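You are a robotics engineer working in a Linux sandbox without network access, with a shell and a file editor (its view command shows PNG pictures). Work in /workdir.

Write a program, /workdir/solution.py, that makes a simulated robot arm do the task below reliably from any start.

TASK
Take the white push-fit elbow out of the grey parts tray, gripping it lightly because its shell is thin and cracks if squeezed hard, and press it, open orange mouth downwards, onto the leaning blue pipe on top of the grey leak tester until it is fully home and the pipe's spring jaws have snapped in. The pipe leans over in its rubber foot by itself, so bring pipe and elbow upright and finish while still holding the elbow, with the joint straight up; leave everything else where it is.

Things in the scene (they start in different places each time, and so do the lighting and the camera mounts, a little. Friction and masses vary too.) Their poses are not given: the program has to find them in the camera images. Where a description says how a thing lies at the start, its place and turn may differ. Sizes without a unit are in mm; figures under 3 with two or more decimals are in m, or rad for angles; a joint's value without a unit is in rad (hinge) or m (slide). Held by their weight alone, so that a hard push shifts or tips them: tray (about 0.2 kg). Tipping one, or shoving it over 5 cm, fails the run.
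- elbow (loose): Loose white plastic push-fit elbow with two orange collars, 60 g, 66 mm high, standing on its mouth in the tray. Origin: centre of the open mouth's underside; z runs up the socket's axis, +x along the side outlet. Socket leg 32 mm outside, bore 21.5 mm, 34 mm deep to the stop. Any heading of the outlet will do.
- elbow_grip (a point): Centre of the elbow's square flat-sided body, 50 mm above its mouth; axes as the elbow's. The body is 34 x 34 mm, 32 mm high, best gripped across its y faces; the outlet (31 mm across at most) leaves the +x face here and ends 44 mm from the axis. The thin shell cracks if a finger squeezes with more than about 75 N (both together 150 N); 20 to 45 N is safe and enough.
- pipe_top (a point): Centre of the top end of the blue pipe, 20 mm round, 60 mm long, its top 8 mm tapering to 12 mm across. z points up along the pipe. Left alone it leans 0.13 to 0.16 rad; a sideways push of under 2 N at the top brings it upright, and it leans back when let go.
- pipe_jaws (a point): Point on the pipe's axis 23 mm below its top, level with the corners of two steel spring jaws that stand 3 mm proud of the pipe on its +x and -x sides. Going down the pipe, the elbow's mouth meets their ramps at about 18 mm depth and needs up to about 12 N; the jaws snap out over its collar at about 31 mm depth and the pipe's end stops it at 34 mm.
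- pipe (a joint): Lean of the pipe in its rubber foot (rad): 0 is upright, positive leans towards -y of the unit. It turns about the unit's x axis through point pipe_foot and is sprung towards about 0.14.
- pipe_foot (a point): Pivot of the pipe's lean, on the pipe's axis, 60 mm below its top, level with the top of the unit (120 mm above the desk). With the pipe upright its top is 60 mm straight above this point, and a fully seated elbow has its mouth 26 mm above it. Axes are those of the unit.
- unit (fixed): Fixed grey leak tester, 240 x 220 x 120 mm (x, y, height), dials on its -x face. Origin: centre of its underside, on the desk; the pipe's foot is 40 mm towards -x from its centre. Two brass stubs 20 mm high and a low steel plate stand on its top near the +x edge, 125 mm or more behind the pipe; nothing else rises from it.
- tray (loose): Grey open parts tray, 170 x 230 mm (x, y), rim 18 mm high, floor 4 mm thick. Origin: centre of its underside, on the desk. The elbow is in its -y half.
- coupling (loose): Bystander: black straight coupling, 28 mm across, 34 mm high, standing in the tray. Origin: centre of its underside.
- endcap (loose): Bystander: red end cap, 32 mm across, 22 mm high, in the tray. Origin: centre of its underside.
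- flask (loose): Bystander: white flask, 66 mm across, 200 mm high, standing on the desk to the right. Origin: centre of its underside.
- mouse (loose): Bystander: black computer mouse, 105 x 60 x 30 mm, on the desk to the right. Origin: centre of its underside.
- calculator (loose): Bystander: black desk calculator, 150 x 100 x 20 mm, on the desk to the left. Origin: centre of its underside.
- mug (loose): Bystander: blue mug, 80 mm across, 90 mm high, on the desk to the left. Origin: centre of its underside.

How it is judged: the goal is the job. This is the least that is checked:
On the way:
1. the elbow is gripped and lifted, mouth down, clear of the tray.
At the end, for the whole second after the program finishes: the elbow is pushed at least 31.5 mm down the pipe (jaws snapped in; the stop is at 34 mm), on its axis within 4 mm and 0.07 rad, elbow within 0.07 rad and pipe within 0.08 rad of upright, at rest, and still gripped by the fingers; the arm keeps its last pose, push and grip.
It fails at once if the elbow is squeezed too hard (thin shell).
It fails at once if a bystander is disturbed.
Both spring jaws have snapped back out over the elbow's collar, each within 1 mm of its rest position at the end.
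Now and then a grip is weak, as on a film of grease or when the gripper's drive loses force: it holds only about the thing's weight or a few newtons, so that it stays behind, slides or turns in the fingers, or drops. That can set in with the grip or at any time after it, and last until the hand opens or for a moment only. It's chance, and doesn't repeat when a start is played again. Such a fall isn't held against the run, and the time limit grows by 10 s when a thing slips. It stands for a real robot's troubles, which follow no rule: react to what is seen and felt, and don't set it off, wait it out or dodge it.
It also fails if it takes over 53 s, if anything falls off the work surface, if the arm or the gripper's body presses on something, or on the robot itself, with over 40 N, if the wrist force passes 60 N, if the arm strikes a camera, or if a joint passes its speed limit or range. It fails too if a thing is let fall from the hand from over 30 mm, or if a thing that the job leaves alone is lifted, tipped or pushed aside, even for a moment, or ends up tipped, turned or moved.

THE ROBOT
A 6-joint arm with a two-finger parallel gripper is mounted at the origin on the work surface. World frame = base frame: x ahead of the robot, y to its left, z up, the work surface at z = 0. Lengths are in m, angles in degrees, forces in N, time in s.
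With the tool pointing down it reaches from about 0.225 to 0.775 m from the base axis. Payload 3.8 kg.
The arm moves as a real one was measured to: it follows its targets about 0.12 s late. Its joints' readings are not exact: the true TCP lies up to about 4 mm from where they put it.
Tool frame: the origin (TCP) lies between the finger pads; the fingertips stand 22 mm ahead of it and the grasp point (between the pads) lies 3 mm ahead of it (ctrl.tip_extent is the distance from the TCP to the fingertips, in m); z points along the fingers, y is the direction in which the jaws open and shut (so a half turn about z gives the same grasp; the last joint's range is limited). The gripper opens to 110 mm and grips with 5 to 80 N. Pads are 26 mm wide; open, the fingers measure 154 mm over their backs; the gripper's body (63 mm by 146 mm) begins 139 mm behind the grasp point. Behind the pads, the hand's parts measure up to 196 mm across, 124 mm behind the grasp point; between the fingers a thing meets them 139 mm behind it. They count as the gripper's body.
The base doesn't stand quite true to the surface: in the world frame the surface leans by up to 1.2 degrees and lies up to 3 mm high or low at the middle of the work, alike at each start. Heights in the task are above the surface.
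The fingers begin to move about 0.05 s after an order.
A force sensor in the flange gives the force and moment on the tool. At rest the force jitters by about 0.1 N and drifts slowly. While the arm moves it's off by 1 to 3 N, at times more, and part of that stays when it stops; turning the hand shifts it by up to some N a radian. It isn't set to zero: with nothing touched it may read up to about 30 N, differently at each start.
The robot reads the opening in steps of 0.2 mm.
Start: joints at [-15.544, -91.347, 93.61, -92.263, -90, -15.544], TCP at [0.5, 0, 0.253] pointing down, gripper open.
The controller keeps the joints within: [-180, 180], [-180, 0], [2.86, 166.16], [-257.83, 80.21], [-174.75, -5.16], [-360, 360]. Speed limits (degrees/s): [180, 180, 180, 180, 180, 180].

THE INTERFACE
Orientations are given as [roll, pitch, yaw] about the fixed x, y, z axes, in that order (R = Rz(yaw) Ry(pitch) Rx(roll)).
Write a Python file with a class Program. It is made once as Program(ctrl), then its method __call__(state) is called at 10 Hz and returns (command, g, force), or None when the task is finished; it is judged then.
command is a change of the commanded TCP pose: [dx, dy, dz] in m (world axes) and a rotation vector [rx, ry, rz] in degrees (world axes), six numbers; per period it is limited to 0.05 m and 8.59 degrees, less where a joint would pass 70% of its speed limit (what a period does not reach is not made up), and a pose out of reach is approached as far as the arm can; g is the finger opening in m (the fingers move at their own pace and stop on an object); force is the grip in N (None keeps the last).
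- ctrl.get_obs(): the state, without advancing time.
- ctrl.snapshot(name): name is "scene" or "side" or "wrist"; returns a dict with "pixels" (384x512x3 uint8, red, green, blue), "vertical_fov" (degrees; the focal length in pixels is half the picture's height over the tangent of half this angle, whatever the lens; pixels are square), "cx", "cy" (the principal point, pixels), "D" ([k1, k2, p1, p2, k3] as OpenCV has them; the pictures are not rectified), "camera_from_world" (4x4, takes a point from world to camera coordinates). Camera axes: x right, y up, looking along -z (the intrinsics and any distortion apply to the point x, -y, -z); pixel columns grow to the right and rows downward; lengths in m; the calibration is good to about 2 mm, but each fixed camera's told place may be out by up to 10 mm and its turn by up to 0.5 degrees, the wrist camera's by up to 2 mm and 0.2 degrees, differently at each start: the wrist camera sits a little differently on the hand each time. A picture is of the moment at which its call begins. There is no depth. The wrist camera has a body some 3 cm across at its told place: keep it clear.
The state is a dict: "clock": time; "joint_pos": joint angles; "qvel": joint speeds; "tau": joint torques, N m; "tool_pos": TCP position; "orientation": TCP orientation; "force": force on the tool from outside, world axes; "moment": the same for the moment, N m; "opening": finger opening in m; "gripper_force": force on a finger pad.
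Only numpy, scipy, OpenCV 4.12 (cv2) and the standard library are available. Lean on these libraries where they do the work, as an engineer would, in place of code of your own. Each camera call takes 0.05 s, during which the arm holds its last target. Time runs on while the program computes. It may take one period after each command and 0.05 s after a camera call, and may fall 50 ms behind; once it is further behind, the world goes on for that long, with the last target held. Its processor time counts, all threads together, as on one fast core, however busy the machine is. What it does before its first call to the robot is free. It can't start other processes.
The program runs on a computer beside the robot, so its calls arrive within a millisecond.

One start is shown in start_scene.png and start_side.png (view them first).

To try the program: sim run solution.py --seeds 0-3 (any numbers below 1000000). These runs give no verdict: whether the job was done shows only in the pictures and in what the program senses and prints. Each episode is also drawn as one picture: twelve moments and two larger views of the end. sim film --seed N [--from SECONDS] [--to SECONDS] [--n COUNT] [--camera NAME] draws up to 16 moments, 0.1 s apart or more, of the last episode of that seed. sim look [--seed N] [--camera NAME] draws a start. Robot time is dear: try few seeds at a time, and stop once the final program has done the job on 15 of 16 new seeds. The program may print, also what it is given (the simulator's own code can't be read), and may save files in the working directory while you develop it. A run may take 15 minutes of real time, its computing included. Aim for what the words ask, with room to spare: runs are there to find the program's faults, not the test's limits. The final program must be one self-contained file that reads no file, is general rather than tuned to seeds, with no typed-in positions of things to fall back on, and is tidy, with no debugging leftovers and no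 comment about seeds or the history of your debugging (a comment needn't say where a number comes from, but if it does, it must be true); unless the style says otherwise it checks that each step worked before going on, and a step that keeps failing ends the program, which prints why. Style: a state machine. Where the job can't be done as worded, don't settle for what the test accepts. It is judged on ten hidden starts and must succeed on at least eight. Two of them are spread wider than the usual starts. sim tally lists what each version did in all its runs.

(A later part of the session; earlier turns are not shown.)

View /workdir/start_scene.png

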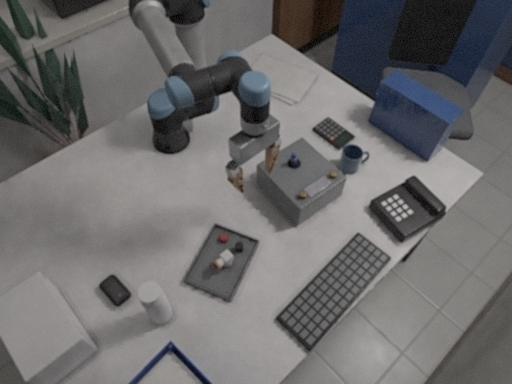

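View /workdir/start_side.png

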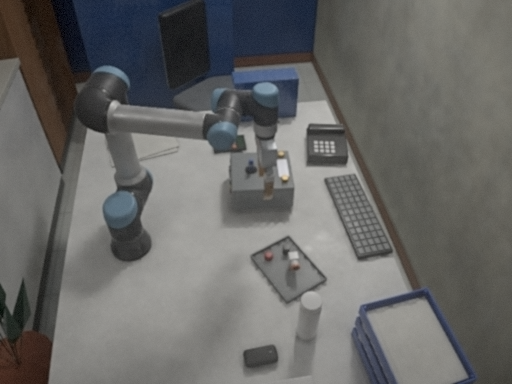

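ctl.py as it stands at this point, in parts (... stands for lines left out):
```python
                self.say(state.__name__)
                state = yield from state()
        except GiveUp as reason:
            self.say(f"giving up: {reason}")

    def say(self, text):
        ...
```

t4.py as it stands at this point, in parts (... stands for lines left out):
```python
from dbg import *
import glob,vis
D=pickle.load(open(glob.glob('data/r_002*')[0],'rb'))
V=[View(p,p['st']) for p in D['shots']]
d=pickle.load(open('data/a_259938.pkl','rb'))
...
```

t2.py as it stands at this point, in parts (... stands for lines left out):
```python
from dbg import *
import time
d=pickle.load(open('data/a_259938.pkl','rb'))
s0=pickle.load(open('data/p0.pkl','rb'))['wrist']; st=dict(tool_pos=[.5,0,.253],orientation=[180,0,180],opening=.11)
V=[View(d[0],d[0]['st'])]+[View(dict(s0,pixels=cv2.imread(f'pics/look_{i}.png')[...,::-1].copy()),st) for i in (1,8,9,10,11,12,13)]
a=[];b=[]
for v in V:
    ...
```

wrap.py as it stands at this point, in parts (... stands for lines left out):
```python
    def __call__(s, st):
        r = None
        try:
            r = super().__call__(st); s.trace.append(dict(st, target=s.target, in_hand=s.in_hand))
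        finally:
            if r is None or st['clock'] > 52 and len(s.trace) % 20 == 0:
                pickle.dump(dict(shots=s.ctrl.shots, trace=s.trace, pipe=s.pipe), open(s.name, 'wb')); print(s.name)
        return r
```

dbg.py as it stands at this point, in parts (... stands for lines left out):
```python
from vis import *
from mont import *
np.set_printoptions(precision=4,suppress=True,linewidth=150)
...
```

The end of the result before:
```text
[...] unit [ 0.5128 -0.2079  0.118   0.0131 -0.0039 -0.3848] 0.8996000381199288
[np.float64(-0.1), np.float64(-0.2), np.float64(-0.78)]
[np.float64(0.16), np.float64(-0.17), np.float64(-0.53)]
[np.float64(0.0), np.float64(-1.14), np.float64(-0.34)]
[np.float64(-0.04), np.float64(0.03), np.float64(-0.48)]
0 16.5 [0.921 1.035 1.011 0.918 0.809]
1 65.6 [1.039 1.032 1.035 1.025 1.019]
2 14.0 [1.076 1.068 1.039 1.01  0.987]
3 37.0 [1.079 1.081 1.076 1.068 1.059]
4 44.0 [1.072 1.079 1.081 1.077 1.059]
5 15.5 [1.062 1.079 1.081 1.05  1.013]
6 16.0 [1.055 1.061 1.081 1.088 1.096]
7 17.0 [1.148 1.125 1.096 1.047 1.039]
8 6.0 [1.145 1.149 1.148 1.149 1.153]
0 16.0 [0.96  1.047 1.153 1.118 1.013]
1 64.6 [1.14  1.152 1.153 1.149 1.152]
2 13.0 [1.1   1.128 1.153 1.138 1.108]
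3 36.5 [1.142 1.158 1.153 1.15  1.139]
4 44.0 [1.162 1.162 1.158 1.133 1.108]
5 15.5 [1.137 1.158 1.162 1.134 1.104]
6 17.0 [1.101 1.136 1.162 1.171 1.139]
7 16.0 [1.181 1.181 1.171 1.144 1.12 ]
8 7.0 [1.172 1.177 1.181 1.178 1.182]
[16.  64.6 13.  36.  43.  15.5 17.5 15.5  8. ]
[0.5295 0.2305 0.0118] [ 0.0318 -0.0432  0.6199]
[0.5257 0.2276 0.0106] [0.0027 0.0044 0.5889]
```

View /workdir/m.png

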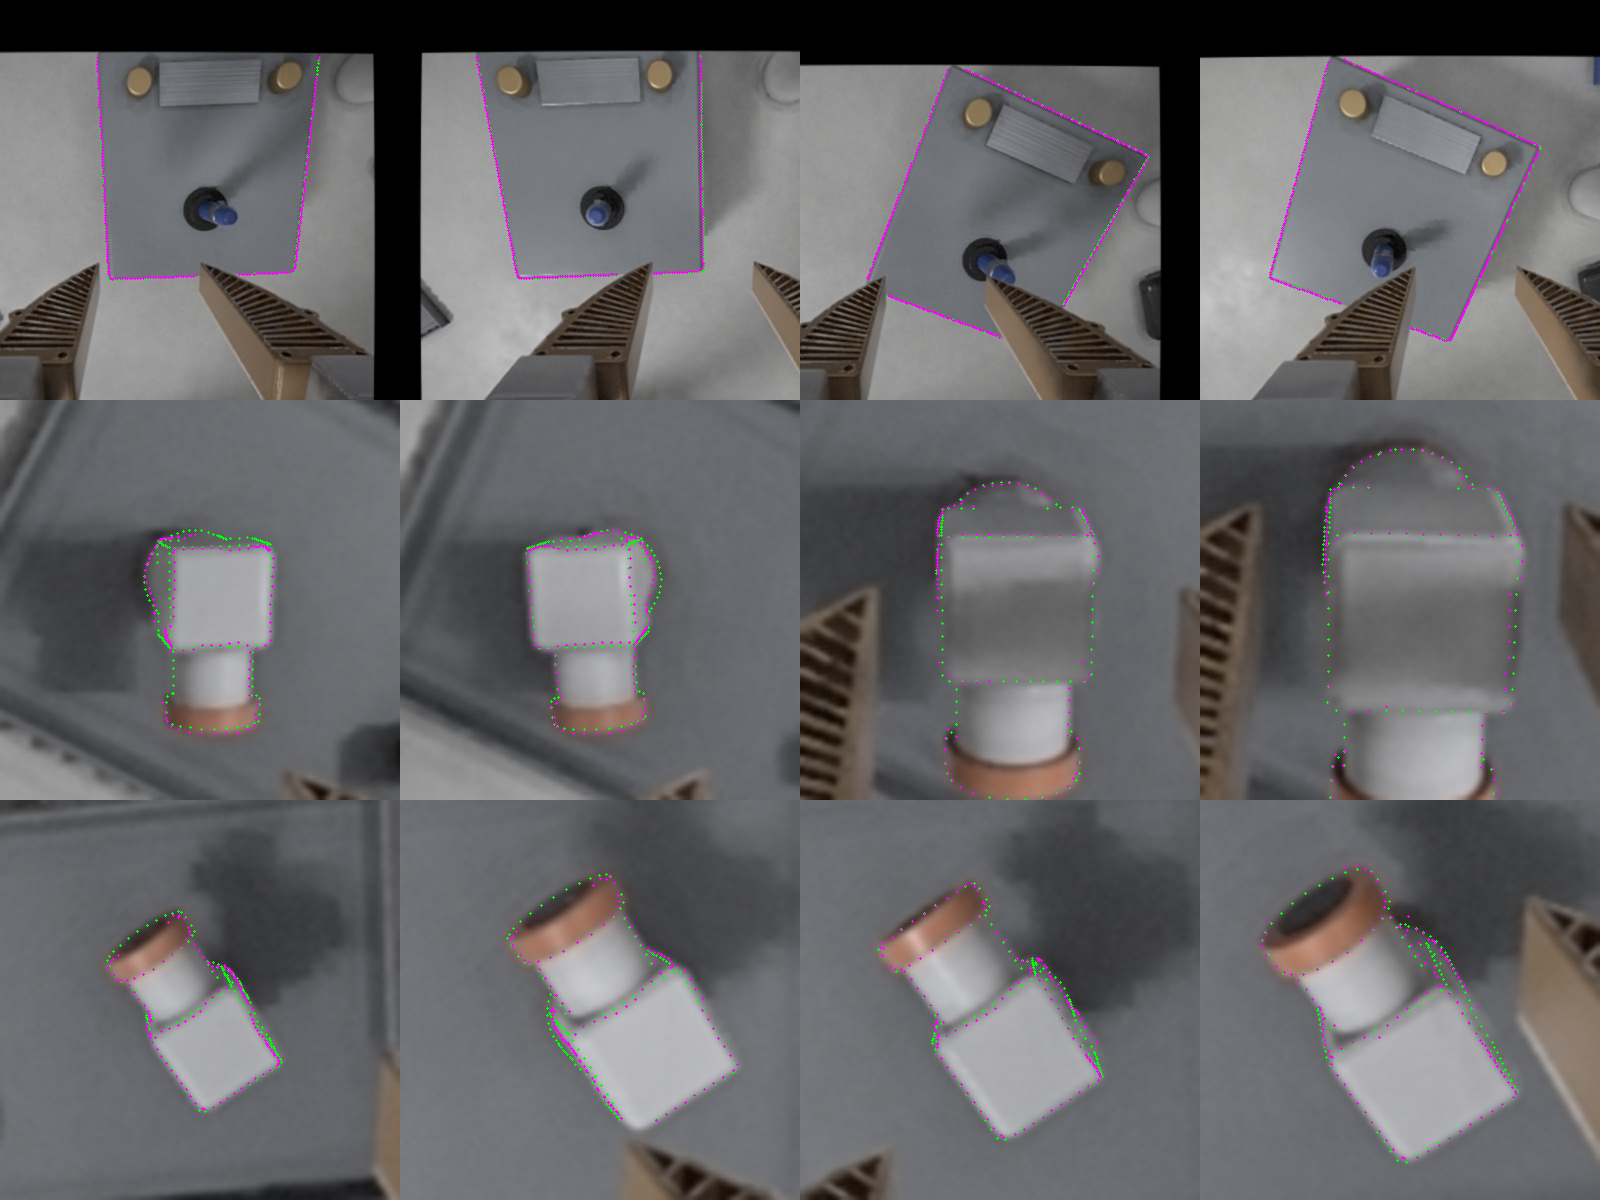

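```bash
cd /workdir; cat > solution.py <<'E'
"""Pick the push-fit elbow out of the tray and press it home on the leaning pipe.

Elbow, pipe and tester are located by fitting shape models to edges in wrist-camera
pictures. The elbow is slid onto the pipe along its lean, turned upright about the
pipe's foot, and pressed until the stop is felt. The camera and the pad force watch
the grip throughout: a slipping elbow is gripped afresh, a dropped one is looked for.
"""
from collections import Counter, deque

import cv2
import numpy as np
from numpy.linalg import inv, norm
from scipy.optimize import least_squares
from scipy.spatial import ConvexHull
from scipy.spatial.transform import Rotation

cv2.setNumThreads(1)

MM = 1e-3
X, Y, Z = np.eye(3)

# The parts
UNIT_HEIGHT = 120 * MM
TRAY_FLOOR = 4 * MM
PIPE_LENGTH = 60 * MM
PIPE_LEAN = 0.145
BORE_PLAY = 0.75 * MM
BODY_WIDTH = 34 * MM
OUTLET_LENGTH = 44 * MM
GRIP_POINT = 50 * MM * Z
COLLARS = np.array([(40, 0, 50), (0, 0, 3)]) * MM

# Depths of the elbow's mouth down the pipe
HOVER_DEPTH = -25 * MM
CAUGHT_DEPTH = 12 * MM      # from here on the pipe holds the elbow if the hand lets go
ENGAGED_DEPTH = 16 * MM     # just short of the jaws' ramps
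SNAP_DEPTH = 31 * MM
FULL_DEPTH = 34 * MM

# The hand and its moves
PERIOD = 0.1
GRIP_FORCE = 36.0
SEAT_FORCE = 20.0           # well above what the jaws' ramps can resist
BUMP_FORCE = 7.0
FINGER_ROOM = 26 * MM       # opening to spare round the elbow
CLEAR_HEIGHT = 0.245        # TCP height at which the fingers pass over everything
SURVEY_SPOTS = [(0.42, 0, 0.42), (0.46, 0.22, 0.34), (0.46, -0.22, 0.34), (0.32, 0, 0.30), (0.60, 0, 0.32)]
SLIP_PIXELS = 2.0
MAX_VISITS = 5


# ---------------------------------------------------------------- poses (4x4)

def pose(position=(0, 0, 0), rotvec=(0, 0, 0)):
    T = np.eye(4)
    T[:3, :3] = cv2.Rodrigues(np.array(rotvec, float))[0]
    T[:3, 3] = position
    return T


def turn(rotvec):
    return pose(rotvec=rotvec)


def rotvec_of(T):
    return Rotation.from_matrix(T[:3, :3]).as_rotvec()


def apply(T, points):
    return np.asarray(points) @ T[:3, :3].T + T[:3, 3]


def centred(T, point):
    """The axes of T, with their origin at point."""
    return pose(point - T[:3, 3]) @ T


def at_height(T, z):
    return pose((z - T[2, 3]) * Z) @ T


def angle_between(a, b):
    return np.arctan2(norm(np.cross(a, b)), np.dot(a, b))


def tool_pose(state):
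    return pose(state["tool_pos"], Rotation.from_euler("xyz", state["orientation"], degrees=True).as_rotvec())


def pointing_down(position, yaw):
    return pose(position, yaw * Z) @ turn(np.pi * Y)


def yaw_and_tilt(tool):
    """Split the tool's attitude into a turn about the vertical and a tilt that follows it."""
    axis = np.cross(-Z, tool[:3, 2])
    tilt = axis / (norm(axis) + 1e-12) * angle_between(-Z, tool[:3, 2])
    level = turn(-tilt) @ tool
    return np.arctan2(-level[1, 0], -level[0, 0]), tilt


# ---------------------------------------------------------------- shape models

# Colour weights under which a part is brighter than what surrounds it.
WHITE = np.ones(3) / 3
BLACK = -WHITE
ORANGE = np.array([1.0, -0.3, -0.7])
BLUE = np.array([-0.7, -0.3, 1.0])


class Solid:
    """A convex part, given by its corners in mm, with sample points along its edges.

    A round part shows only its outline; a boxy one shows every edge, with either
    side the brighter. A part without a colour only hides others.
    """

    def __init__(self, corners, colour=None, boxy=False, spacing=3):
        self.corners = np.array(corners, float) * MM
        self.colour, self.boxy = colour, boxy
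        hull = ConvexHull(self.corners)
        self.planes = np.unique(hull.equations.round(7), axis=0)
        samples = []
        for i, neighbours in enumerate(hull.neighbors):
            for k, j in enumerate(neighbours):
                n1, n2 = hull.equations[[i, j], :3]
                if j < i or n1 @ n2 > 0.9999:
                    continue
                a, b = self.corners[np.delete(hull.simplices[i], k)]
                count = max(1, round(norm(b - a) / (spacing * MM)))
                samples += [(a + s * (b - a), (b - a) / norm(b - a), n1, n2) for s in (np.arange(count) + 0.5) / count]
        self.samples = np.array(samples).transpose(1, 0, 2)

    def edges(self, eye):
        """Points, tangents and outward directions of the edges that show from eye."""
        point, tangent, n1, n2 = self.samples
        front1, front2 = (((eye - point) * n).sum(1) > 0 for n in (n1, n2))
        keep = (front1 | front2) if self.boxy else (front1 != front2)
        return point[keep], tangent[keep], (n1 + n2)[keep]

    def contains(self, points):
        return (points @ self.planes[:, :3].T + self.planes[:, 3] < 0).all(1)

    def hides(self, eye, points):
        """Which of the points lie inside or behind this solid, seen from eye."""
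        slope = (eye - points) @ self.planes[:, :3].T + 1e-12
        crossing = -(points @ self.planes[:, :3].T + self.planes[:, 3]) / slope
        enter = np.where(slope < 0, crossing, 0).max(1, initial=0)
        leave = np.where(slope > 0, crossing, 1).min(1, initial=1)
        return enter < leave


def grid(xs, ys, zs):
    return [(x, y, z) for x in xs for y in ys for z in zs]


def lathe(*rings):
    """Corners of a round part about z, from (z, radius) pairs."""
    angles = np.arange(24) * np.pi / 12
    return np.array([(r * np.cos(a), r * np.sin(a), z) for z, r in rings for a in angles])


def outlet(*rings):
    return lathe(*rings)[:, ::-1] + GRIP_POINT / MM


def elbow_skin():
    """Points just off the elbow's surface, their normals, and which of them are orange."""
    ring = lathe((0, 1))[::2]
    rows = [(16.8 * n + z * Z, n, z < 5) for z in (3, 12, 20, 28) for n in ring]
    rows += [(radius * n + (x, 0, 50), n, x > 38)
             for x, radius in ((23, 14), (31, 14), (39, 16), (42, 16)) for n in ring[:, ::-1]]
    for n, u, v in [np.roll(np.eye(3), k, 0) * sign for k in range(3) for sign in (1, -1)]:
        rows += [(17 * n + a * u + b * v + 50 * Z, n, False) for a in (-12, -4, 4, 12) for b in (-12, -4, 4, 12)]
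    points, normals, orange = map(np.array, zip(*rows))
    return points * MM, normals, orange


# The body's edges are rounded, so it looks a little smaller than it measures.
ELBOW = [Solid(grid((-16.3, 16.3), (-16.3, 16.3), (34.5, 65.5)), WHITE, boxy=True),
         Solid(outlet((16, 13.3), (36.5, 13.3)), WHITE),
         Solid(outlet((36.5, 15.5), (43.8, 15.5)), ORANGE),
         Solid(lathe((6, 16), (35, 16)), WHITE),
         Solid(lathe((0, 16.2), (6, 16.2)), ORANGE)]
SKIN = elbow_skin()
# The elbow's resting attitudes on a level floor: on its mouth, either side, its back, its outlet, its top.
ATTITUDES = [np.eye(4),
             pose(17 * MM * Z, np.pi / 2 * X), pose(17 * MM * Z, -np.pi / 2 * X),
             pose(17 * MM * Z, -np.pi / 2 * Y), pose(44 * MM * Z, np.pi / 2 * Y),
             pose(66 * MM * Z, np.pi * X)]

# The tester's parts have their origin at the pipe's foot.
UNIT_TOP = Solid(grid((-80, 160), (-110, 110), (0,)) + [(40, 0, -1)], WHITE, boxy=True, spacing=8)
FOOT = Solid(lathe((0, 24), (7, 24)), BLACK)
PIPE = [Solid(lathe((0, 10), (28, 10)), BLUE),
        Solid(lathe((28, 10.3), (40, 10.3))),
        Solid(lathe((40, 10), (52, 10), (60, 6)), BLUE)]
KEEP_OUT = [Solid(grid((-85, 165), (-115, 115), (-130, 2))), Solid(lathe((0, 28), (68, 22)))]

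# The hand's parts are in the tool frame, a finger measured from its pad.
FINGER = Solid(grid((-14, 14), (-0.5, 4), (24,)) + grid((-16, 16), (-0.5, 45), (-90,)))
FINGER_POINTS = np.array([(x, y * (30 - z) / 4, z) for x, y, z in grid((-13, 13), (0, 1), range(22, -121, -15))]) * MM
PALM_POINTS = np.array(grid((-32, 32), range(-98, 99, 28), (-120, -160, -200))) * MM


def place_elbow(T):
    return [(solid, T) for solid in ELBOW]


def tester_frame(tester):
    """tester holds the foot's position, the top's two tilts, its heading, and the pipe's lean."""
    return pose(tester[:3], (tester[3], tester[4], 0)) @ turn(tester[5] * Z)


def place_pipe(tester):
    frame = tester_frame(tester)
    leaning = frame @ turn(tester[6] * X)
    return [(FOOT, frame)] + [(solid, leaning) for solid in PIPE]


def place_tester(tester):
    return place_pipe(tester) + [(UNIT_TOP, tester_frame(tester))]


# ---------------------------------------------------------------- pictures

class View:
    """An undistorted, white-balanced wrist picture and the camera that took it."""

    def __init__(self, shot, state):
        self.focal = shot["pixels"].shape[0] / 2 / np.tan(np.radians(shot["vertical_fov"]) / 2)
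        self.centre = np.array([shot["cx"], shot["cy"]])
        K = np.array([[self.focal, 0, shot["cx"]], [0, self.focal, shot["cy"]], [0, 0, 1]])
        image = cv2.undistort(shot["pixels"], K, np.asarray(shot["D"])).astype(np.float32)
        coarse = image[::8, ::8].reshape(-1, 3) + 1
        tint = np.median(coarse / coarse.mean(1, keepdims=True), axis=0)
        self.image = cv2.GaussianBlur(image / tint, (0, 0), 0.6)
        self.from_world = np.diag([1, -1, -1, 1]) @ shot["camera_from_world"]
        self.to_world = inv(self.from_world)
        self.eye = self.to_world[:3, 3]
        self.tool = tool_pose(state)
        self.fingers = [(FINGER, self.tool @ turn(side * Z) @ pose(state["opening"] / 2 * Y)) for side in (0, np.pi)]

    def project(self, points):
        local = apply(self.from_world, points)
        return self.centre + self.focal * local[..., :2] / local[..., 2:]

    def colours(self, pixels):
        return cv2.remap(self.image, pixels.astype(np.float32), None, cv2.INTER_LINEAR, borderMode=cv2.BORDER_REPLICATE)

    def point_on(self, pixel, plane, height=0.0):
        """The point seen at pixel that lies at height over the xy plane of the given frame."""
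        ray = self.to_world[:3, :3] @ np.r_[(pixel - self.centre) / self.focal, 1]
        return self.eye + ray * ((plane[:3, 3] - self.eye) @ plane[:3, 2] + height) / (ray @ plane[:3, 2])

    def hidden(self, points, placed):
        result = np.zeros(len(points), bool)
        for solid, T in placed + self.fingers:
            back = inv(T)
            result |= solid.hides(apply(back, self.eye), apply(back, points))
        return result

    def patches(self, hue, z, area_mm2):
        """Pixel centres of the patches of that hue and about that size at height z, largest first."""
        hsv = cv2.cvtColor(self.image.clip(0, 255).astype(np.uint8), cv2.COLOR_RGB2HSV)
        mask = cv2.inRange(hsv, (hue[0], 60, 30), (hue[1], 255, 255))
        for solid, T in self.fingers:
            cv2.fillConvexPoly(mask, cv2.convexHull(self.project(apply(T, solid.corners)).astype(np.int32)), 0)
        _, _, stats, centres = cv2.connectedComponentsWithStats(mask)
        area = stats[:, cv2.CC_STAT_AREA] * ((self.eye[2] - z) / self.focal / MM) ** 2
        keep = (area > area_mm2[0]) & (area < area_mm2[1])
        return [pixel for pixel in centres[keep][np.argsort(-area[keep])]
                if within_reach(self.point_on(pixel, pose(z * Z)))]

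    def match_edges(self, placed, reach):
        """Search the picture, up to reach pixels either way, for each visible model edge.

        Returns per sample: its solid's index, its point in that solid's frame, the edge's
        normal in the picture, the pixel found, the distance to it, and its contrast (0..1).
        """
        rows = []
        for index, (solid, T) in enumerate(placed):
            if solid.colour is not None:
                local, tangent, outward = solid.edges(apply(inv(T), self.eye))
                seen = ~self.hidden(apply(T, local + 0.2 * MM * outward), placed[:index] + placed[index + 1:])
                traits = np.tile(np.r_[index, solid.boxy, solid.colour], (len(local), 1))
                rows.append(np.c_[traits, local, apply(T, local), tangent @ T[:3, :3].T, outward @ T[:3, :3].T][seen])
        rows = np.vstack(rows)
        pixel = self.project(rows[:, 8:11])
        inside = ((pixel > 4) & (pixel < np.array(self.image.shape[1::-1]) - 5)).all(1)
        index, boxy, colour, local, world, tangent, outward = np.split(rows[inside], [1, 2, 5, 8, 11, 14], axis=1)
        index, pixel = index[:, 0].astype(int), pixel[inside]
        if not len(pixel):
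            return index, local, pixel, pixel, np.zeros(0), np.zeros(0)
        along = self.project(world + MM * tangent) - pixel
        normal = along[:, ::-1] * (1, -1) / (norm(along, axis=1, keepdims=True) + 1e-9)
        normal *= np.sign(((self.project(world + MM * outward) - pixel) * normal).sum(1, keepdims=True))

        steps = np.arange(-reach - 1.5, reach + 1.6, 0.5)
        colours = self.colours(pixel[:, None] + steps[:, None] * normal[:, None])
        profile = (colours * colour[:, None]).sum(2) / (colours.mean((1, 2))[:, None] + 15)
        drop = profile[:, :-4] - profile[:, 4:]
        drop = np.where(boxy > 0, np.abs(drop), drop)
        steps, before, middle, after = steps[3:-3], drop[:, :-2], drop[:, 1:-1], drop[:, 2:]
        merit = (middle >= np.maximum(before, after)) * np.sqrt(middle.clip(0)) * np.exp(-0.5 * (steps / reach) ** 2)
        best = merit.argmax(1)
        before, middle, after = (values[np.arange(len(best)), best] for values in (before, middle, after))
        offset = steps[best] + (0.25 * (before - after) / np.minimum(before - 2 * middle + after, -1e-6)).clip(-0.5, 0.5)
        contrast = ((middle - 0.02) / 0.12).clip(0, 1) * (merit.max(1) > 0)
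        return index, local, normal, pixel + offset[:, None] * normal, offset, contrast


def within_reach(point):
    return point[0] > 0.1 and 0.22 < norm(point[:2]) < 0.8


def agreement(views, placed, tolerance=1.0):
    """Share of the model's visible edges that the pictures show within tolerance pixels."""
    matches = [view.match_edges(placed, 2 * tolerance) for view in views]
    good = np.concatenate([contrast * np.exp(-0.5 * (offset / tolerance) ** 2) for *_, offset, contrast in matches])
    return good.sum() / (len(good) + 10)


def fit(views, place, start, spread, reaches=(5, 3, 2, 1.5)):
    """Adjust parameters, within about spread of start, until place(parameters) matches the pictures."""
    start, spread = np.array(start, float), np.array(spread, float)
    scaled = np.zeros(len(start))
    for reach in reaches:
        placed = place(start + scaled * spread)
        matches = [view.match_edges(placed, reach) for view in views]

        def residuals(x):
            frames = np.array([T for _, T in place(start + x * spread)])
            result = [2 * x]
            for view, (index, local, normal, found, _, contrast) in zip(views, matches):
                world = np.einsum("nij,nj->ni", frames[index, :3, :3], local) + frames[index, :3, 3]
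                miss = ((view.project(world) - found) * normal).sum(1) * 4 / reach
                result.append(np.sign(miss) * np.sqrt(contrast * np.log1p(miss ** 2)))
            return np.concatenate(result)

        scaled = least_squares(residuals, scaled, method="lm", ftol=1e-3, xtol=1e-3, max_nfev=60).x
    return start + scaled * spread


def best_of(scored, count=1):
    return sorted(scored, key=lambda item: -item[0])[:count]


# ---------------------------------------------------------------- finding the pipe

def fit_tester(views, guess):
    spread = [10 * MM, 10 * MM, 6 * MM, 0.02, 0.02, 0.1, 0.02]
    found = fit(views, place_tester, guess, spread, (8, 5, 3, 2, 1.5))
    return min(agreement(views, place(found)) for place in (place_pipe, place_tester)), found


def search_tester(view):
    """Best (score, tester) among the blue patches of one picture."""
    guesses = []
    for pixel in view.patches((104, 124), UNIT_HEIGHT, (40, 2000))[:8]:
        for height in np.array([15, 32, 50]) * MM:
            point = view.point_on(pixel, pose(UNIT_HEIGHT * Z), height)
            for yaw in np.arange(6) * np.pi / 3:
                foot = point - apply(turn(yaw * Z) @ turn(PIPE_LEAN * X), height * Z)
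                guess = np.r_[foot, 0, 0, yaw, PIPE_LEAN]
                guesses.append((agreement([view], place_pipe(guess), 2), guess))
    pipes = [fit([view], place_pipe, guess, [10 * MM, 10 * MM, MM, 1e-4, 1e-4, 1, 0.05])
             for _, guess in best_of(guesses, 4)]
    if not pipes:
        return 0.0, None
    pipe = max(pipes, key=lambda found: agreement([view], place_pipe(found)))
    headings = [np.r_[pipe[:5], yaw, PIPE_LEAN] for yaw in pipe[5] + np.arange(-1, 1, 0.03)]
    return fit_tester([view], max(headings, key=lambda guess: agreement([view], place_tester(guess), 2.5)))


# ---------------------------------------------------------------- finding the elbow

def elbow_likeness(view, T, shaded):
    """0..1: are the collars orange where pose T puts them and, unless shaded, the top evenly white?"""
    points, normals, orange = apply(T, SKIN[0]), SKIN[1] @ T[:3, :3].T, SKIN[2]
    towards = view.eye - points
    seen = (normals * towards).sum(1) > 0.3 * norm(towards, axis=1)
    seen[seen] = ~view.hidden(points[seen], place_elbow(T))
    white = seen & ~orange & (normals[:, 2] > 0.6)
    if not (seen & orange).any() or not white.any():
        return 0.0
    colours = view.colours(view.project(points)[None])[0]
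    grey = colours.mean(1) + 5
    warmth = colours @ ORANGE / grey
    is_orange = (warmth > 0.2) & (colours[:, 1] - colours[:, 2] > 0.04 * grey)
    is_white = np.abs(warmth) < 0.15
    if not shaded:
        is_white &= np.abs(np.log(grey / np.median(grey[white]))) < 0.25
    return is_orange[seen & orange].mean() * is_white[white].mean() ** 2


def elbow_score(views, T, tolerance=1.0, shaded=False):
    likeness = np.mean([elbow_likeness(view, T, shaded) for view in views])
    return likeness * agreement(views, place_elbow(T), tolerance) if likeness > 0.1 else 0.0


def fit_elbow(views, guess, pivot, spread, shaded=False):
    """(score, pose) of the elbow; spread is in shifts along, and turns about, the axes of pivot."""
    rest = inv(pivot) @ guess

    def moved(x):
        return pivot @ pose(x[:3], x[3:]) @ rest

    found = moved(fit(views, lambda x: place_elbow(moved(x)), np.zeros(6), spread))
    return elbow_score(views, found, shaded=shaded), found


def search_elbow(view, unit, attitudes):
    """Best (score, pose) of an elbow resting in one of the attitudes, on the tester or below it."""
    guesses = []
    for pixel in view.patches((5, 12), 50 * MM, (50, 1800))[:6]:
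        floors = [unit @ pose((TRAY_FLOOR - UNIT_HEIGHT) * Z)]
        if KEEP_OUT[0].contains(apply(inv(unit), [view.point_on(pixel, unit, 30 * MM)]) * (1, 1, 0))[0]:
            floors.append(unit)
        for floor in floors:
            for attitude in attitudes:
                for collar in apply(attitude, COLLARS):
                    if collar[2] > 10 * MM:
                        anchor = centred(floor, view.point_on(pixel, floor, collar[2] + 5 * MM))
                        for yaw in np.arange(20) * np.pi / 10:
                            guess = anchor @ turn(yaw * Z) @ pose(-collar - 5 * MM * Z) @ attitude
                            guesses.append((elbow_score([view], guess, 2), guess))
    spread = [10 * MM, 10 * MM, MM, 1e-3, 1e-3, 0.4]
    found = [fit_elbow([view], guess, centred(unit, apply(guess, GRIP_POINT)), spread)
             for _, guess in best_of(guesses, 8)]
    return best_of(found + [(0.0, None)])[0]


def track_elbow(view, expected, pivot, spread, slides, swings):
    """(score, pose) of an elbow near expected that may have slid along the vertical or swung between the pads."""
    guesses = [pose(slide * Z) @ pivot @ turn(swing * Y) @ inv(pivot) @ expected for slide in slides for swing in swings]
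    scored = [(elbow_score([view], guess, 1.5, shaded=True), guess) for guess in guesses]
    return best_of([fit_elbow([view], guess, pivot, spread, shaded=True) for _, guess in best_of(scored, 2)])[0]


# ---------------------------------------------------------------- grasps

class Hold:
    """A way to hold the elbow's body: the tool's pose in the elbow's frame, and the width between the pads.

    The hand comes from the elbow's +z, slanted towards its axis `side`. For an elbow
    that has fallen over that is the axis which points up, so that the hand is still
    above the elbow once it has turned it mouth down.
    """

    def __init__(self, side=-X, slant=0.0):
        back = np.cos(slant) * Z + np.sin(slant) * side
        across = np.sin(slant) * Z - np.cos(slant) * side
        over_outlet = side[1] != 0
        self.slant = slant
        self.width = BODY_WIDTH / 2 + OUTLET_LENGTH if over_outlet else BODY_WIDTH
        self.tool = np.eye(4)
        self.tool[:3, :3] = np.c_[across, np.cross(-back, across), -back]
        floor_clearance = 10 * MM * side if slant else 0
        self.tool[:3, 3] = GRIP_POINT + (self.width - BODY_WIDTH) / 2 * X + 3 * MM * back + floor_clearance

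    def is_feasible(self, elbow, unit):
        """Is the wrist within reach, and the open hand clear of tester and pipe?"""
        tool = elbow @ self.tool
        finger = FINGER_POINTS + (self.width + FINGER_ROOM) / 2 * Y
        hand = apply(inv(unit) @ tool, np.vstack([finger, finger * (1, -1, 1), PALM_POINTS]))
        return 0.22 < norm(wrist_of(tool)[:2]) < 0.77 and not any(solid.contains(hand).any() for solid in KEEP_OUT)


def wrist_of(tool):
    return apply(tool, -0.35 * Z)


def choose_hold(elbow, unit):
    up = elbow[2, :3]
    if up[2] > 0.8:
        return Hold()
    if up[2] < -0.8:
        raise GiveUp("the elbow has landed upside down, and I cannot turn it that far")
    side = max((X, -X, Y, -Y), key=lambda axis: axis @ up)
    for slant in np.radians([45, 55, 65]):
        if Hold(side, slant).is_feasible(elbow, unit):
            return Hold(side, slant)
    raise GiveUp("the elbow lies where the hand cannot get at it")


# ---------------------------------------------------------------- the arm

class GiveUp(Exception):
    """A step keeps failing, or there is no safe way on."""


class Arm:
    """Motions and senses. Motions are generators that yield once per control period."""

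    def __init__(self, ctrl):
        self.ctrl = ctrl
        self.state = ctrl.get_obs()
        self.target = self.sent = self.tool
        self.yaw = yaw_and_tilt(self.target)[0]
        self.opening = self.state["opening"]
        self.force_zero = self.state["force"]

    @property
    def tool(self):
        return tool_pose(self.state)

    @property
    def force(self):
        return self.state["force"] - self.force_zero

    def bumped(self):
        return norm(self.force) > BUMP_FORCE

    def command(self):
        step = np.r_[self.target[:3, 3] - self.sent[:3, 3], np.degrees(rotvec_of(self.target @ inv(self.sent)))]
        self.sent = self.target
        return step, self.opening, GRIP_FORCE

    def look(self):
        state = self.ctrl.get_obs()
        return View(self.ctrl.snapshot("wrist"), state)

    def wait(self, seconds):
        for _ in range(round(seconds / PERIOD)):
            yield

    def settle(self):
        yield from self.wait(0.2)
        for _ in range(5):
            if np.abs(self.state["qvel"]).max() < 0.6:
                break
            yield

    def tare(self):
        first = self.state["force"]
        yield
        self.force_zero = (first + self.state["force"]) / 2

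    def move(self, goal, speed=0.35, turn_speed=75, stop=None):
        """Move in a straight line; returns False if stop() cut the move short."""
        start, (yaw, tilt) = self.target[:3, 3], yaw_and_tilt(self.target)
        start_yaw = self.yaw + (yaw - self.yaw + np.pi) % (2 * np.pi) - np.pi
        goal_yaw, goal_tilt = yaw_and_tilt(goal)
        swing = (goal_yaw - start_yaw + np.pi) % (2 * np.pi) - np.pi
        if abs(swing) > 0.7 and abs(start_yaw + swing) > np.radians(215):
            swing = goal_yaw - start_yaw  # the long way round keeps the last joint in its range
        travel = goal[:3, 3] - start
        duration = max(norm(travel) / speed, np.degrees(abs(swing) + 1.5 * norm(goal_tilt - tilt)) / turn_speed)
        periods = int(duration / PERIOD) + 1
        for share in np.convolve(np.ones(periods) / periods, np.ones(3) / 3).cumsum():
            self.yaw = start_yaw + share * swing
            self.target = pose(start + share * travel, tilt + share * (goal_tilt - tilt)) @ pointing_down((0, 0, 0), self.yaw)
            yield
            if stop and stop():
                self.target = self.tool
                yield from self.settle()
                return False
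        yield from self.settle()
        return True

    def travel(self, goal, stop=None):
        """Move through free space: straight up to the goal's height first, and making up any shortfall."""
        if self.target[2, 3] < CLEAR_HEIGHT - 5 * MM:
            if not (yield from self.move(at_height(self.target, min(goal[2, 3], CLEAR_HEIGHT + 0.02)), stop=stop)):
                return False
        for _ in range(2):
            if not (yield from self.move(goal, stop=stop)):
                return False
            if norm(self.tool[:3, 3] - goal[:3, 3]) < MM and norm(rotvec_of(self.tool @ inv(goal))) < 0.01:
                break
            self.target = self.sent = self.tool
        return True

    def open(self, width):
        self.opening = width
        yield from self.wait(0.4)

    def close(self, width):
        for self.opening in width + np.array([14, 6, 1, -10]) * MM:
            yield
        yield from self.wait(0.4)


# ---------------------------------------------------------------- the job

class Program:
    """Each state is a generator that does one step, checks it, and returns the next state."""

    def __init__(self, ctrl):
        self.arm = Arm(ctrl)
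        self.spots = deque(SURVEY_SPOTS)
        self.attitudes = ATTITUDES[:1]
        self.tester = None      # see tester_frame
        self.elbow = None       # the elbow's pose where it was last seen out of the hand
        self.hold = Hold()
        self.in_hand = None     # the elbow's pose in the tool frame
        self.spin = np.pi       # the outlet's heading on the pipe
        self.trim = np.zeros(3)  # sideways correction felt on the pipe, in the tester's axes
        self.steps = self.run()

    def __call__(self, state):
        self.arm.state = state
        try:
            next(self.steps)
        except StopIteration:
            return None
        return self.arm.command()

    def run(self):
        visits = Counter()
        state = self.find_pipe
        try:
            while state:
                visits[state] += 1
                if visits[state] > MAX_VISITS:
                    raise GiveUp(f"{state.__name__} was tried {MAX_VISITS} times without getting the job done")
                self.say(state.__name__)
                state = yield from state()
        except GiveUp as reason:
            self.say(f"giving up: {reason}")

    def say(self, text):
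        print(f"{self.arm.state['clock']:5.1f} s  {text}")

    # ------------------------------------------------------------ what is known

    @property
    def unit(self):
        return tester_frame(self.tester)

    @property
    def lean(self):
        return self.tester[6]

    def elbow_on_pipe(self, depth, lean):
        # An upright pipe leans against one wall of the bore, so the bore is centred past it.
        play = BORE_PLAY * (1 - lean / self.lean) * Y
        return self.unit @ pose(self.trim + play, lean * X) @ pose((PIPE_LENGTH - depth) * Z, self.spin * Z)

    def tool_on_pipe(self, depth, lean):
        return self.elbow_on_pipe(depth, lean) @ inv(self.in_hand)

    def depth(self):
        return PIPE_LENGTH - norm((self.arm.tool @ self.in_hand)[:3, 3] - self.unit[:3, 3])

    def hand_empty(self):
        return self.arm.state["opening"] < self.hold.width - 9 * MM

    def grip_failing(self):
        return self.hand_empty() or self.arm.state["gripper_force"] < 0.75 * GRIP_FORCE

    def slipped(self, on_pipe=False):
        """Look at the held elbow; if it has moved in the hand, update in_hand and return True."""
        view = self.arm.look()
        expected = view.tool @ self.in_hand
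        axes = turn(rotvec_of(view.tool @ inv(self.hold.tool) @ turn(np.pi / 2 * Z * (self.hold.width > BODY_WIDTH))))
        if on_pipe:
            pivot = centred(axes, apply(expected, self.depth() * Z))
            score, found = track_elbow(view, expected, pivot, [0.5 * MM, 0.5 * MM, 5 * MM, 0.003, 0.02, 0.003],
                                       np.arange(0, 10, 3) * MM, [0])
        else:
            pivot = centred(axes, apply(expected, GRIP_POINT))
            spread = [2 * MM, 0.5 * MM, 3 * MM, 0.003, 0.05, 0.003]
            score, found = fit_elbow([view], expected, pivot, spread, shaded=True)
        moved = norm(view.project(apply(found, COLLARS)) - view.project(apply(expected, COLLARS)), axis=1).max()
        self.say(f"   DBG track {score:.2f} px {moved:.1f} {(inv(expected) @ found)[:3, 3] / MM} {rotvec_of(inv(expected) @ found)}")
        if not on_pipe and (moved > SLIP_PIXELS or score < 0.2):
            score, found = track_elbow(view, expected, pivot, spread, np.arange(-32, 13, 4) * MM, np.arange(-0.75, 0.8, 0.15))
            moved = norm(view.project(apply(found, COLLARS)) - view.project(apply(expected, COLLARS)), axis=1).max()
            self.say(f"   DBG wide {score:.2f} px {moved:.1f} {(inv(expected) @ found)[:3, 3] / MM} {rotvec_of(inv(expected) @ found)}")
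        if moved <= SLIP_PIXELS:
            return False
        self.say(f"the elbow has moved in the hand ({moved:.0f} pixels)")
        self.in_hand = inv(view.tool) @ found
        return True

    def close_on_elbow(self):
        """Close the hand, and see where that has left the elbow; returns whether it is between the pads."""
        yield from self.arm.close(self.hold.width)
        view = self.arm.look()
        pivot = centred(view.tool, apply(self.elbow, GRIP_POINT))
        score, found = fit_elbow([view], self.elbow, pivot, [0.5 * MM, 3 * MM, 0.2 * MM, 0.01, 0.003, 0.05], shaded=True)
        self.in_hand = inv(view.tool) @ found
        self.say(f"   DBG closed {score:.2f} {(inv(self.elbow) @ found)[:3, 3] / MM} {rotvec_of(inv(self.elbow) @ found)} {self.arm.state['opening']:.4f} {self.arm.state['gripper_force']}")
        return abs(self.arm.state["opening"] - self.hold.width) < 7 * MM

    # ------------------------------------------------------------ states: looking

    def find_pipe(self):
        self.arm.opening = 0.08
        yield from self.arm.travel(pointing_down(self.spots[0], 0))
        view = self.arm.look()
        score, self.tester = search_tester(view)
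        self.say(f"   DBG pipe {score:.2f} {self.tester}")
        if score < 0.4:
            self.spots.rotate(-1)
            return self.find_pipe
        score, elbow = search_elbow(view, self.unit, self.attitudes)
        self.say(f"   DBG elbow {score:.2f}")
        self.elbow = elbow if score > 0.2 else None
        return self.measure_pipe

    def measure_pipe(self):
        over = pointing_down(np.r_[self.tester[:2], CLEAR_HEIGHT], self.tester[5])
        views = []
        for offset in ((0.04, 0.07, 0), (0.04, -0.10, 0), (0, -0.005, 0)):
            yield from self.arm.travel(over @ pose(offset))
            views.append(self.arm.look())
        score, self.tester = fit_tester(views, self.tester)
        self.say(f"   DBG pipe {score:.2f} {self.tester}")
        if score < 0.45 or not 0.09 < self.lean < 0.2:
            self.spots.rotate(-1)
            return self.find_pipe
        return self.find_elbow if self.elbow is None else self.measure_elbow

    def find_elbow(self):
        self.arm.opening = 0.08
        best, self.elbow = 0.12, None
        for _ in SURVEY_SPOTS:
            yield from self.arm.travel(pointing_down(self.spots[0], 0))
            self.spots.rotate(-1)
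            score, elbow = search_elbow(self.arm.look(), self.unit, self.attitudes)
            self.say(f"   DBG elbow {score:.2f} {elbow is not None and elbow[:3]}")
            if score > best:
                best, self.elbow = score, elbow
            if best > 0.25:
                break
        if self.elbow is None:
            raise GiveUp("the elbow is nowhere to be seen")
        return self.measure_elbow

    def measure_elbow(self):
        untouched = self.in_hand is None
        centre = apply(self.elbow, GRIP_POINT)
        height = max(CLEAR_HEIGHT, centre[2] + 0.1)
        yaw = yaw_and_tilt(self.elbow @ Hold().tool)[0] if self.elbow[2, 2] > 0.8 else self.arm.yaw
        over = pointing_down(np.r_[centre[:2], height], yaw)
        views = []
        for offset in ((0.02, 0.06, 0), (0.02, -0.09, 0)):
            yield from self.arm.travel(over @ pose(offset))
            views.append(self.arm.look())
        tilt = 0.002 if untouched else 0.05
        spread = [10 * MM, 10 * MM, 3 * MM, tilt, tilt, 0.3]
        guesses = [self.elbow, search_elbow(views[-1], self.unit, self.attitudes)[1]]
        score, self.elbow = best_of([fit_elbow(views, guess, centred(self.unit, apply(guess, GRIP_POINT)), spread)
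                                     for guess in guesses if guess is not None])[0]
        self.say(f"   DBG elbow {score:.2f} {self.elbow[:3, 3]} {rotvec_of(self.elbow)} h {(inv(self.unit) @ self.elbow)[2, 3] / MM + 120:.1f}")
        if score < 0.2:
            return self.find_elbow
        if norm(apply(self.elbow, GRIP_POINT) - centre) > 0.05:
            return self.measure_elbow
        self.hold = choose_hold(self.elbow, self.unit)
        self.arm.opening = self.hold.width + FINGER_ROOM
        grasp = self.elbow @ self.hold.tool
        yield from self.arm.travel(at_height(grasp, height))
        yield from self.arm.move(pose(0.05 * Z) @ grasp)
        views.append(self.arm.look())
        spread = [4 * MM, 4 * MM, MM, tilt / 4, tilt / 4, 0.1]
        score, self.elbow = fit_elbow(views, self.elbow, centred(self.unit, apply(self.elbow, GRIP_POINT)), spread, True)
        self.say(f"   DBG elbow {score:.2f} {self.elbow[:3, 3]} {rotvec_of(self.elbow)} h {(inv(self.unit) @ self.elbow)[2, 3] / MM + 120:.1f}")
        return self.grasp if score > 0.2 else self.find_elbow

    # ------------------------------------------------------------ states: fetching

    def grasp(self):
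        self.attitudes = ATTITUDES
        yield from self.arm.tare()
        if not (yield from self.arm.move(self.elbow @ self.hold.tool, 0.06, stop=self.arm.bumped)):
            self.say("the fingers met something on the way down")
            return self.measure_elbow
        if not (yield from self.close_on_elbow()):
            self.say("the fingers did not close on the elbow's body")
            yield from self.arm.open(self.hold.width + FINGER_ROOM)
            return self.measure_elbow
        self.elbow = self.arm.tool @ self.in_hand
        return self.put_back if self.grip_failing() else self.lift

    def lift(self):
        top = max(self.tool_on_pipe(HOVER_DEPTH, 0)[2, 3], CLEAR_HEIGHT + 0.015)
        for height, speed in ((self.arm.target[2, 3] + 15 * MM, 0.08), (top, 0.25)):
            arrived = yield from self.arm.move(at_height(self.arm.target, height), speed, stop=self.grip_failing)
            if self.hand_empty():
                return self.lost
            if self.slipped() or not arrived:
                return self.put_back
        return self.carry

    def put_back(self):
        """Set the elbow down where it was taken from, and grip it afresh."""
        self.say("the grip is weak")
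        goal = self.elbow @ inv(self.in_hand)
        lifted = self.arm.target[2, 3] - goal[2, 3]
        if lifted > 8 * MM:
            yield from self.arm.move(pose(6 * MM * Z) @ goal, 0.25)
        if lifted > 2 * MM:
            yield from self.arm.tare()
            yield from self.arm.move(pose(MM * Z) @ goal, 0.015, 20, stop=self.arm.bumped)
        yield from self.arm.open(self.hold.width + FINGER_ROOM)
        yield from self.arm.move(pose(0.04 * Z) @ self.elbow @ self.hold.tool, 0.15)
        pivot = centred(self.unit, apply(self.elbow, GRIP_POINT))
        score, self.elbow = fit_elbow([self.arm.look()], self.elbow, pivot, [5 * MM, 5 * MM, 0.1 * MM, 1e-3, 1e-3, 0.2], True)
        self.say(f"   DBG elbow {score:.2f} {self.elbow[:3, 3]}")
        return self.grasp if score > 0.3 else self.measure_elbow

    def lost(self):
        self.say("the elbow has dropped out of the hand")
        yield from self.arm.open(0.08)
        return self.find_elbow

    def carry(self):
        self.trim = np.zeros(3)
        self.spin = np.pi
        if self.hold.slant:
            # A slanted hand goes on the side of the pipe that faces the middle of the desk.
            def wrist_offset(spin):
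                self.spin = spin
                return norm(wrist_of(self.tool_on_pipe(0, 0))[:2] - norm(self.tester[:2]) * X[:2])
            self.spin = min(np.arange(12) * np.pi / 6, key=wrist_offset)
        if not (yield from self.arm.travel(self.tool_on_pipe(HOVER_DEPTH, self.lean), stop=self.hand_empty)):
            return self.lost
        return self.engage

    # ------------------------------------------------------------ states: fitting

    def engage(self):
        """Slide the elbow over the pipe's end, along its lean, to just short of the jaws."""
        self.slipped()
        yield from self.arm.move(self.tool_on_pipe(-5 * MM, self.lean), 0.08, 40, stop=self.hand_empty)
        if self.hand_empty():
            return self.lost
        if self.slipped():
            yield from self.arm.move(self.tool_on_pipe(-5 * MM, self.lean), 0.08, 40)
        yield from self.arm.tare()
        yield from self.arm.move(self.tool_on_pipe(ENGAGED_DEPTH, self.lean), 0.015, stop=self.arm.bumped)
        self.say(f"   DBG engaged {self.depth() / MM:.1f} {self.arm.force}")
        slipped = self.slipped(on_pipe=True)
        if self.depth() < CAUGHT_DEPTH and not self.hand_empty():
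            return self.back_off
        return self.regrip if slipped or self.grip_failing() else self.straighten

    def back_off(self):
        """The mouth has missed the pipe's end: rise, and measure the pipe again from beside it."""
        self.say(f"the elbow stopped at a depth of {self.depth() / MM:.0f} mm")
        hover = self.tool_on_pipe(HOVER_DEPTH, self.lean)
        yield from self.arm.move(hover, 0.08, 40)
        views = []
        for offset in ((0.05, 0.05, 0), (0.05, -0.07, 0)):
            yield from self.arm.travel(at_height(hover @ pose(offset), hover[2, 3]))
            views.append(self.arm.look())
        if self.hand_empty():
            return self.lost
        score, tester = fit_tester(views, self.tester)
        if score > 0.45:
            self.tester = tester
        return self.carry

    def straighten(self):
        """Turn elbow and pipe upright about the pipe's foot."""
        upright = self.tool_on_pipe(self.depth(), 0)
        arrived = yield from self.arm.move(upright, 0.025, 20, stop=lambda: norm(self.arm.force) > SEAT_FORCE)
        self.say(f"   DBG upright {self.depth() / MM:.1f} {self.arm.force}")
        return self.press if arrived and not self.grip_failing() else self.regrip

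    def press(self):
        """Push down the pipe until the stop is felt, yielding to sideways forces."""
        depth = checked = self.depth()
        steady = 0
        for _ in range(100):
            force = self.arm.force @ self.unit[:3, :3]
            self.say(f"   DBG cmd {depth / MM:.1f} d {self.depth() / MM:.1f} F {force} trim {self.trim / MM} g {self.arm.state['gripper_force']:.0f}")
            steady = steady + 1 if force[2] > SEAT_FORCE - 3 else 0
            if steady == 4:
                return self.verify
            if self.grip_failing():
                return self.regrip
            if depth > checked + 3 * MM:
                checked = depth
                if self.slipped(on_pipe=True):
                    return self.regrip
            if self.depth() > FULL_DEPTH + 5 * MM:
                break
            pace = 1.0 * MM if depth < SNAP_DEPTH - MM else 0.4 * MM
            depth += np.clip((SEAT_FORCE - force[2]) * 0.08 * MM, -pace, pace)
            sideways = (force - force.clip(-3, 3)) * (1, 1, 0)
            self.trim = (self.trim + 0.02 * MM * sideways).clip(-3 * MM, 3 * MM)
            self.arm.target = self.tool_on_pipe(depth, 0)
            yield
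        self.say("the stop was not felt")
        return self.regrip

    def regrip(self):
        """Let go of the elbow on the pipe, see how it has settled, and grip it afresh."""
        depth = self.depth()
        yield from self.arm.open(self.hold.width + 2 * FINGER_ROOM)
        yield from self.arm.move(pose(5 * MM * Z) @ self.arm.target, 0.05)
        self.trim = np.zeros(3)
        expected = self.elbow_on_pipe(depth, self.lean)
        pivot = centred(expected, apply(expected, depth * Z))
        score, self.elbow = track_elbow(self.arm.look(), expected, pivot, [0.5 * MM, 2 * MM, 4 * MM, 0.04, 0.04, 0.1],
                                        np.arange(-9, 10, 3) * MM, [-0.08, 0, 0.08])
        self.say(f"   DBG on pipe {score:.2f} {(inv(expected) @ self.elbow)[:3, 3] / MM} {rotvec_of(inv(expected) @ self.elbow)} d {depth / MM:.1f}")
        if score < 0.15:
            return self.lost
        yield from self.arm.move(self.elbow @ self.hold.tool, 0.06, 40)
        yield from self.arm.tare()
        gripped = yield from self.close_on_elbow()
        return self.straighten if gripped and not self.grip_failing() else self.regrip

    def verify(self):
        """The push is holding: the elbow must be home, upright and firmly gripped."""
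        yield from self.arm.settle()
        slipped = self.slipped(on_pipe=True)
        depth, push = self.depth(), self.arm.force @ self.unit[:3, 2]
        tilt = angle_between((self.arm.tool @ self.in_hand)[:3, 2], self.unit[:3, 2])
        self.say(f"depth {depth / MM:.1f} mm, push {push:.0f} N, tilt {tilt:.3f} rad")
        if slipped or self.grip_failing() or depth < SNAP_DEPTH or tilt > 0.04:
            return self.regrip
        if push < SEAT_FORCE / 2:
            return self.press
        self.say("done: the elbow is home and upright")
        return None
E
sed -i 's/s.trace.append(dict(st, target=s.target, in_hand=s.in_hand))/s.trace.append(dict(st, target=s.arm.target, in_hand=s.in_hand))/; s/s.state\[/s.arm.state[/; s/s.ctrl.shots/s.arm.ctrl.shots/; s/pipe=s.pipe/tester=s.tester, elbow=s.elbow/' wrap.py
sed -i 's/from vis import/from solution import/' dbg.py
cat > t5.py <<'E'
from dbg import *
import glob,solution as S,time
D=pickle.load(open(glob.glob('data/r_002*')[0],'rb'))
V=[View(p,p['st']) for p in D['shots']]
d=pickle.load(open('data/a_259938.pkl','rb'))
P2=[View(p,p['st']) for p in d if p['tag']=='pipe']
s0=pickle.load(open('data/p0.pkl','rb'))['wrist']; st=dict(tool_pos=[.5,0,.253],orientation=[180,0,180],opening=.11)
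for v in [V[0],View(d[0],d[0]['st'])]+[View(dict(s0,pixels=cv2.imread(f'pics/look_{i}.png')[...,::-1].copy()),st) for i in (1,8,9,10,11,12,13)]:
    t=time.time();s,x=search_tester(v);t1=time.time(); s2,T=search_elbow(v,tester_frame(x),ATTITUDES[:1]);t2=time.time(); s3,T3=search_elbow(v,tester_frame(x),ATTITUDES)
    print(round(s,2),x,round(s2,2),T[:3,3],round(s3,2),T3[2,2].round(1),np.round([t1-t,t2-t1,time.time()-t2],2))
x0=search_tester(V[0])[1]
ims=[]
for h in (3,5,6,7,8,9):
    S.FOOT=Solid(lathe((0,24),(h,24)),BLACK)
    for views in (V[1:4],P2):
        s,x=fit_tester(views,x0); y=fit(views,place_pipe,x,[.01,.01,.01,1e-4,1e-4,1,.1]); print(h,round(s,3),x,y[[2,5,6]])
        if h==7: ims+=[draw(v,place_pipe(x)) for v in views]
mont(ims,4)
E
python3 t5.py
```

View /workdir/m.png

```text
0.71 [ 0.5125 -0.2071  0.1192  0.009   0.0054 -0.3849  0.1524] 0.48 [0.5263 0.2298 0.007 ] 0.48 1.0 [0.36 0.22 0.53]
0.7 [ 0.5125 -0.2073  0.1188  0.0064  0.0034 -0.3846  0.1532] 0.46 [0.5264 0.23   0.0056] 0.46 1.0 [0.25 0.21 0.58]
0.53 [ 0.5123 -0.2089  0.1182  0.0052  0.0039 -0.39    0.1594] 0.26 [0.5255 0.2307 0.0045] 0.26 1.0 [0.26 0.2  0.36]
0.53 [ 0.4768  0.2022  0.1197 -0.011  -0.0159  0.3536  0.1592] 0.7 [ 0.6337 -0.1682  0.0099] 0.7 1.0 [0.26 0.19 0.43]
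0.69 [ 0.4801 -0.2105  0.1177  0.0111 -0.0067 -0.3217  0.168 ] 0.39 [0.5597 0.2545 0.0073] 0.39 1.0 [0.25 0.19 0.36]
0.71 [ 0.4567  0.21    0.1231 -0.005  -0.0088  6.3493  0.1345] 0.62 [ 0.5583 -0.212   0.0096] 0.62 1.0 [0.26 0.2  0.42]
0.68 [ 0.5364 -0.1999  0.1135  0.021   0.0024  5.9425  0.1463] 0.7 [0.595  0.0741 0.0033] 0.7 1.0 [0.25 0.19 0.4 ]
0.57 [ 0.4531  0.2192  0.1167 -0.0009 -0.0115  6.1095  0.1415] 0.25 [ 0.5926 -0.2928  0.0029] 0.33 -1.0 [0.23 0.19 0.45]
0.7 [ 0.5014 -0.2189  0.1164  0.0331 -0.0138  6.1787  0.1482] 0.46 [0.5042 0.27   0.0159] 0.46 1.0 [0.27 0.18 0.35]
3 0.62 [ 0.5125 -0.2069  0.1185  0.0066 -0.0078 -0.3862  0.142 ] [ 0.1241 -0.2193  0.1217]
3 0.654 [ 0.5128 -0.2078  0.1182  0.011  -0.0029 -0.3851  0.1129] [ 0.1238 -0.2576  0.1135]
5 0.674 [ 0.5126 -0.207   0.1186  0.0071 -0.0063 -0.3859  0.1418] [ 0.1223 -0.3194  0.1319]
5 0.695 [ 0.5128 -0.2078  0.1182  0.0114 -0.0023 -0.3851  0.1129] [ 0.1226 -0.3011  0.1176]
6 0.692 [ 0.5127 -0.207   0.1187  0.0075 -0.0056 -0.3856  0.1383] [ 0.1217 -0.3479  0.1339]
6 0.711 [ 0.5129 -0.2078  0.1182  0.0111 -0.0021 -0.3851  0.1134] [ 0.1221 -0.2417  0.1183]
7 0.699 [ 0.5128 -0.2071  0.1187  0.0086 -0.0041 -0.3854  0.1303] [ 0.1213 -0.3839  0.1341]
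7 0.722 [ 0.5129 -0.2077  0.1182  0.0108 -0.0015 -0.3852  0.1149] [ 0.1216 -0.3837  0.1265]
8 0.701 [ 0.5129 -0.2071  0.1187  0.0091 -0.0038 -0.3851  0.1315] [ 0.121  -0.399   0.1331]
8 0.728 [ 0.5129 -0.2077  0.1181  0.0105 -0.0008 -0.3852  0.1153] [ 0.1215 -0.3616  0.1169]
9 0.691 [ 0.5129 -0.2072  0.1185  0.0098 -0.0041 -0.385   0.1287] [ 0.1189 -0.5718  0.1411]
9 0.73 [ 0.513  -0.2077  0.118   0.0102 -0.0008 -0.3852  0.1166] [ 0.1191 -0.6349  0.1265]
```

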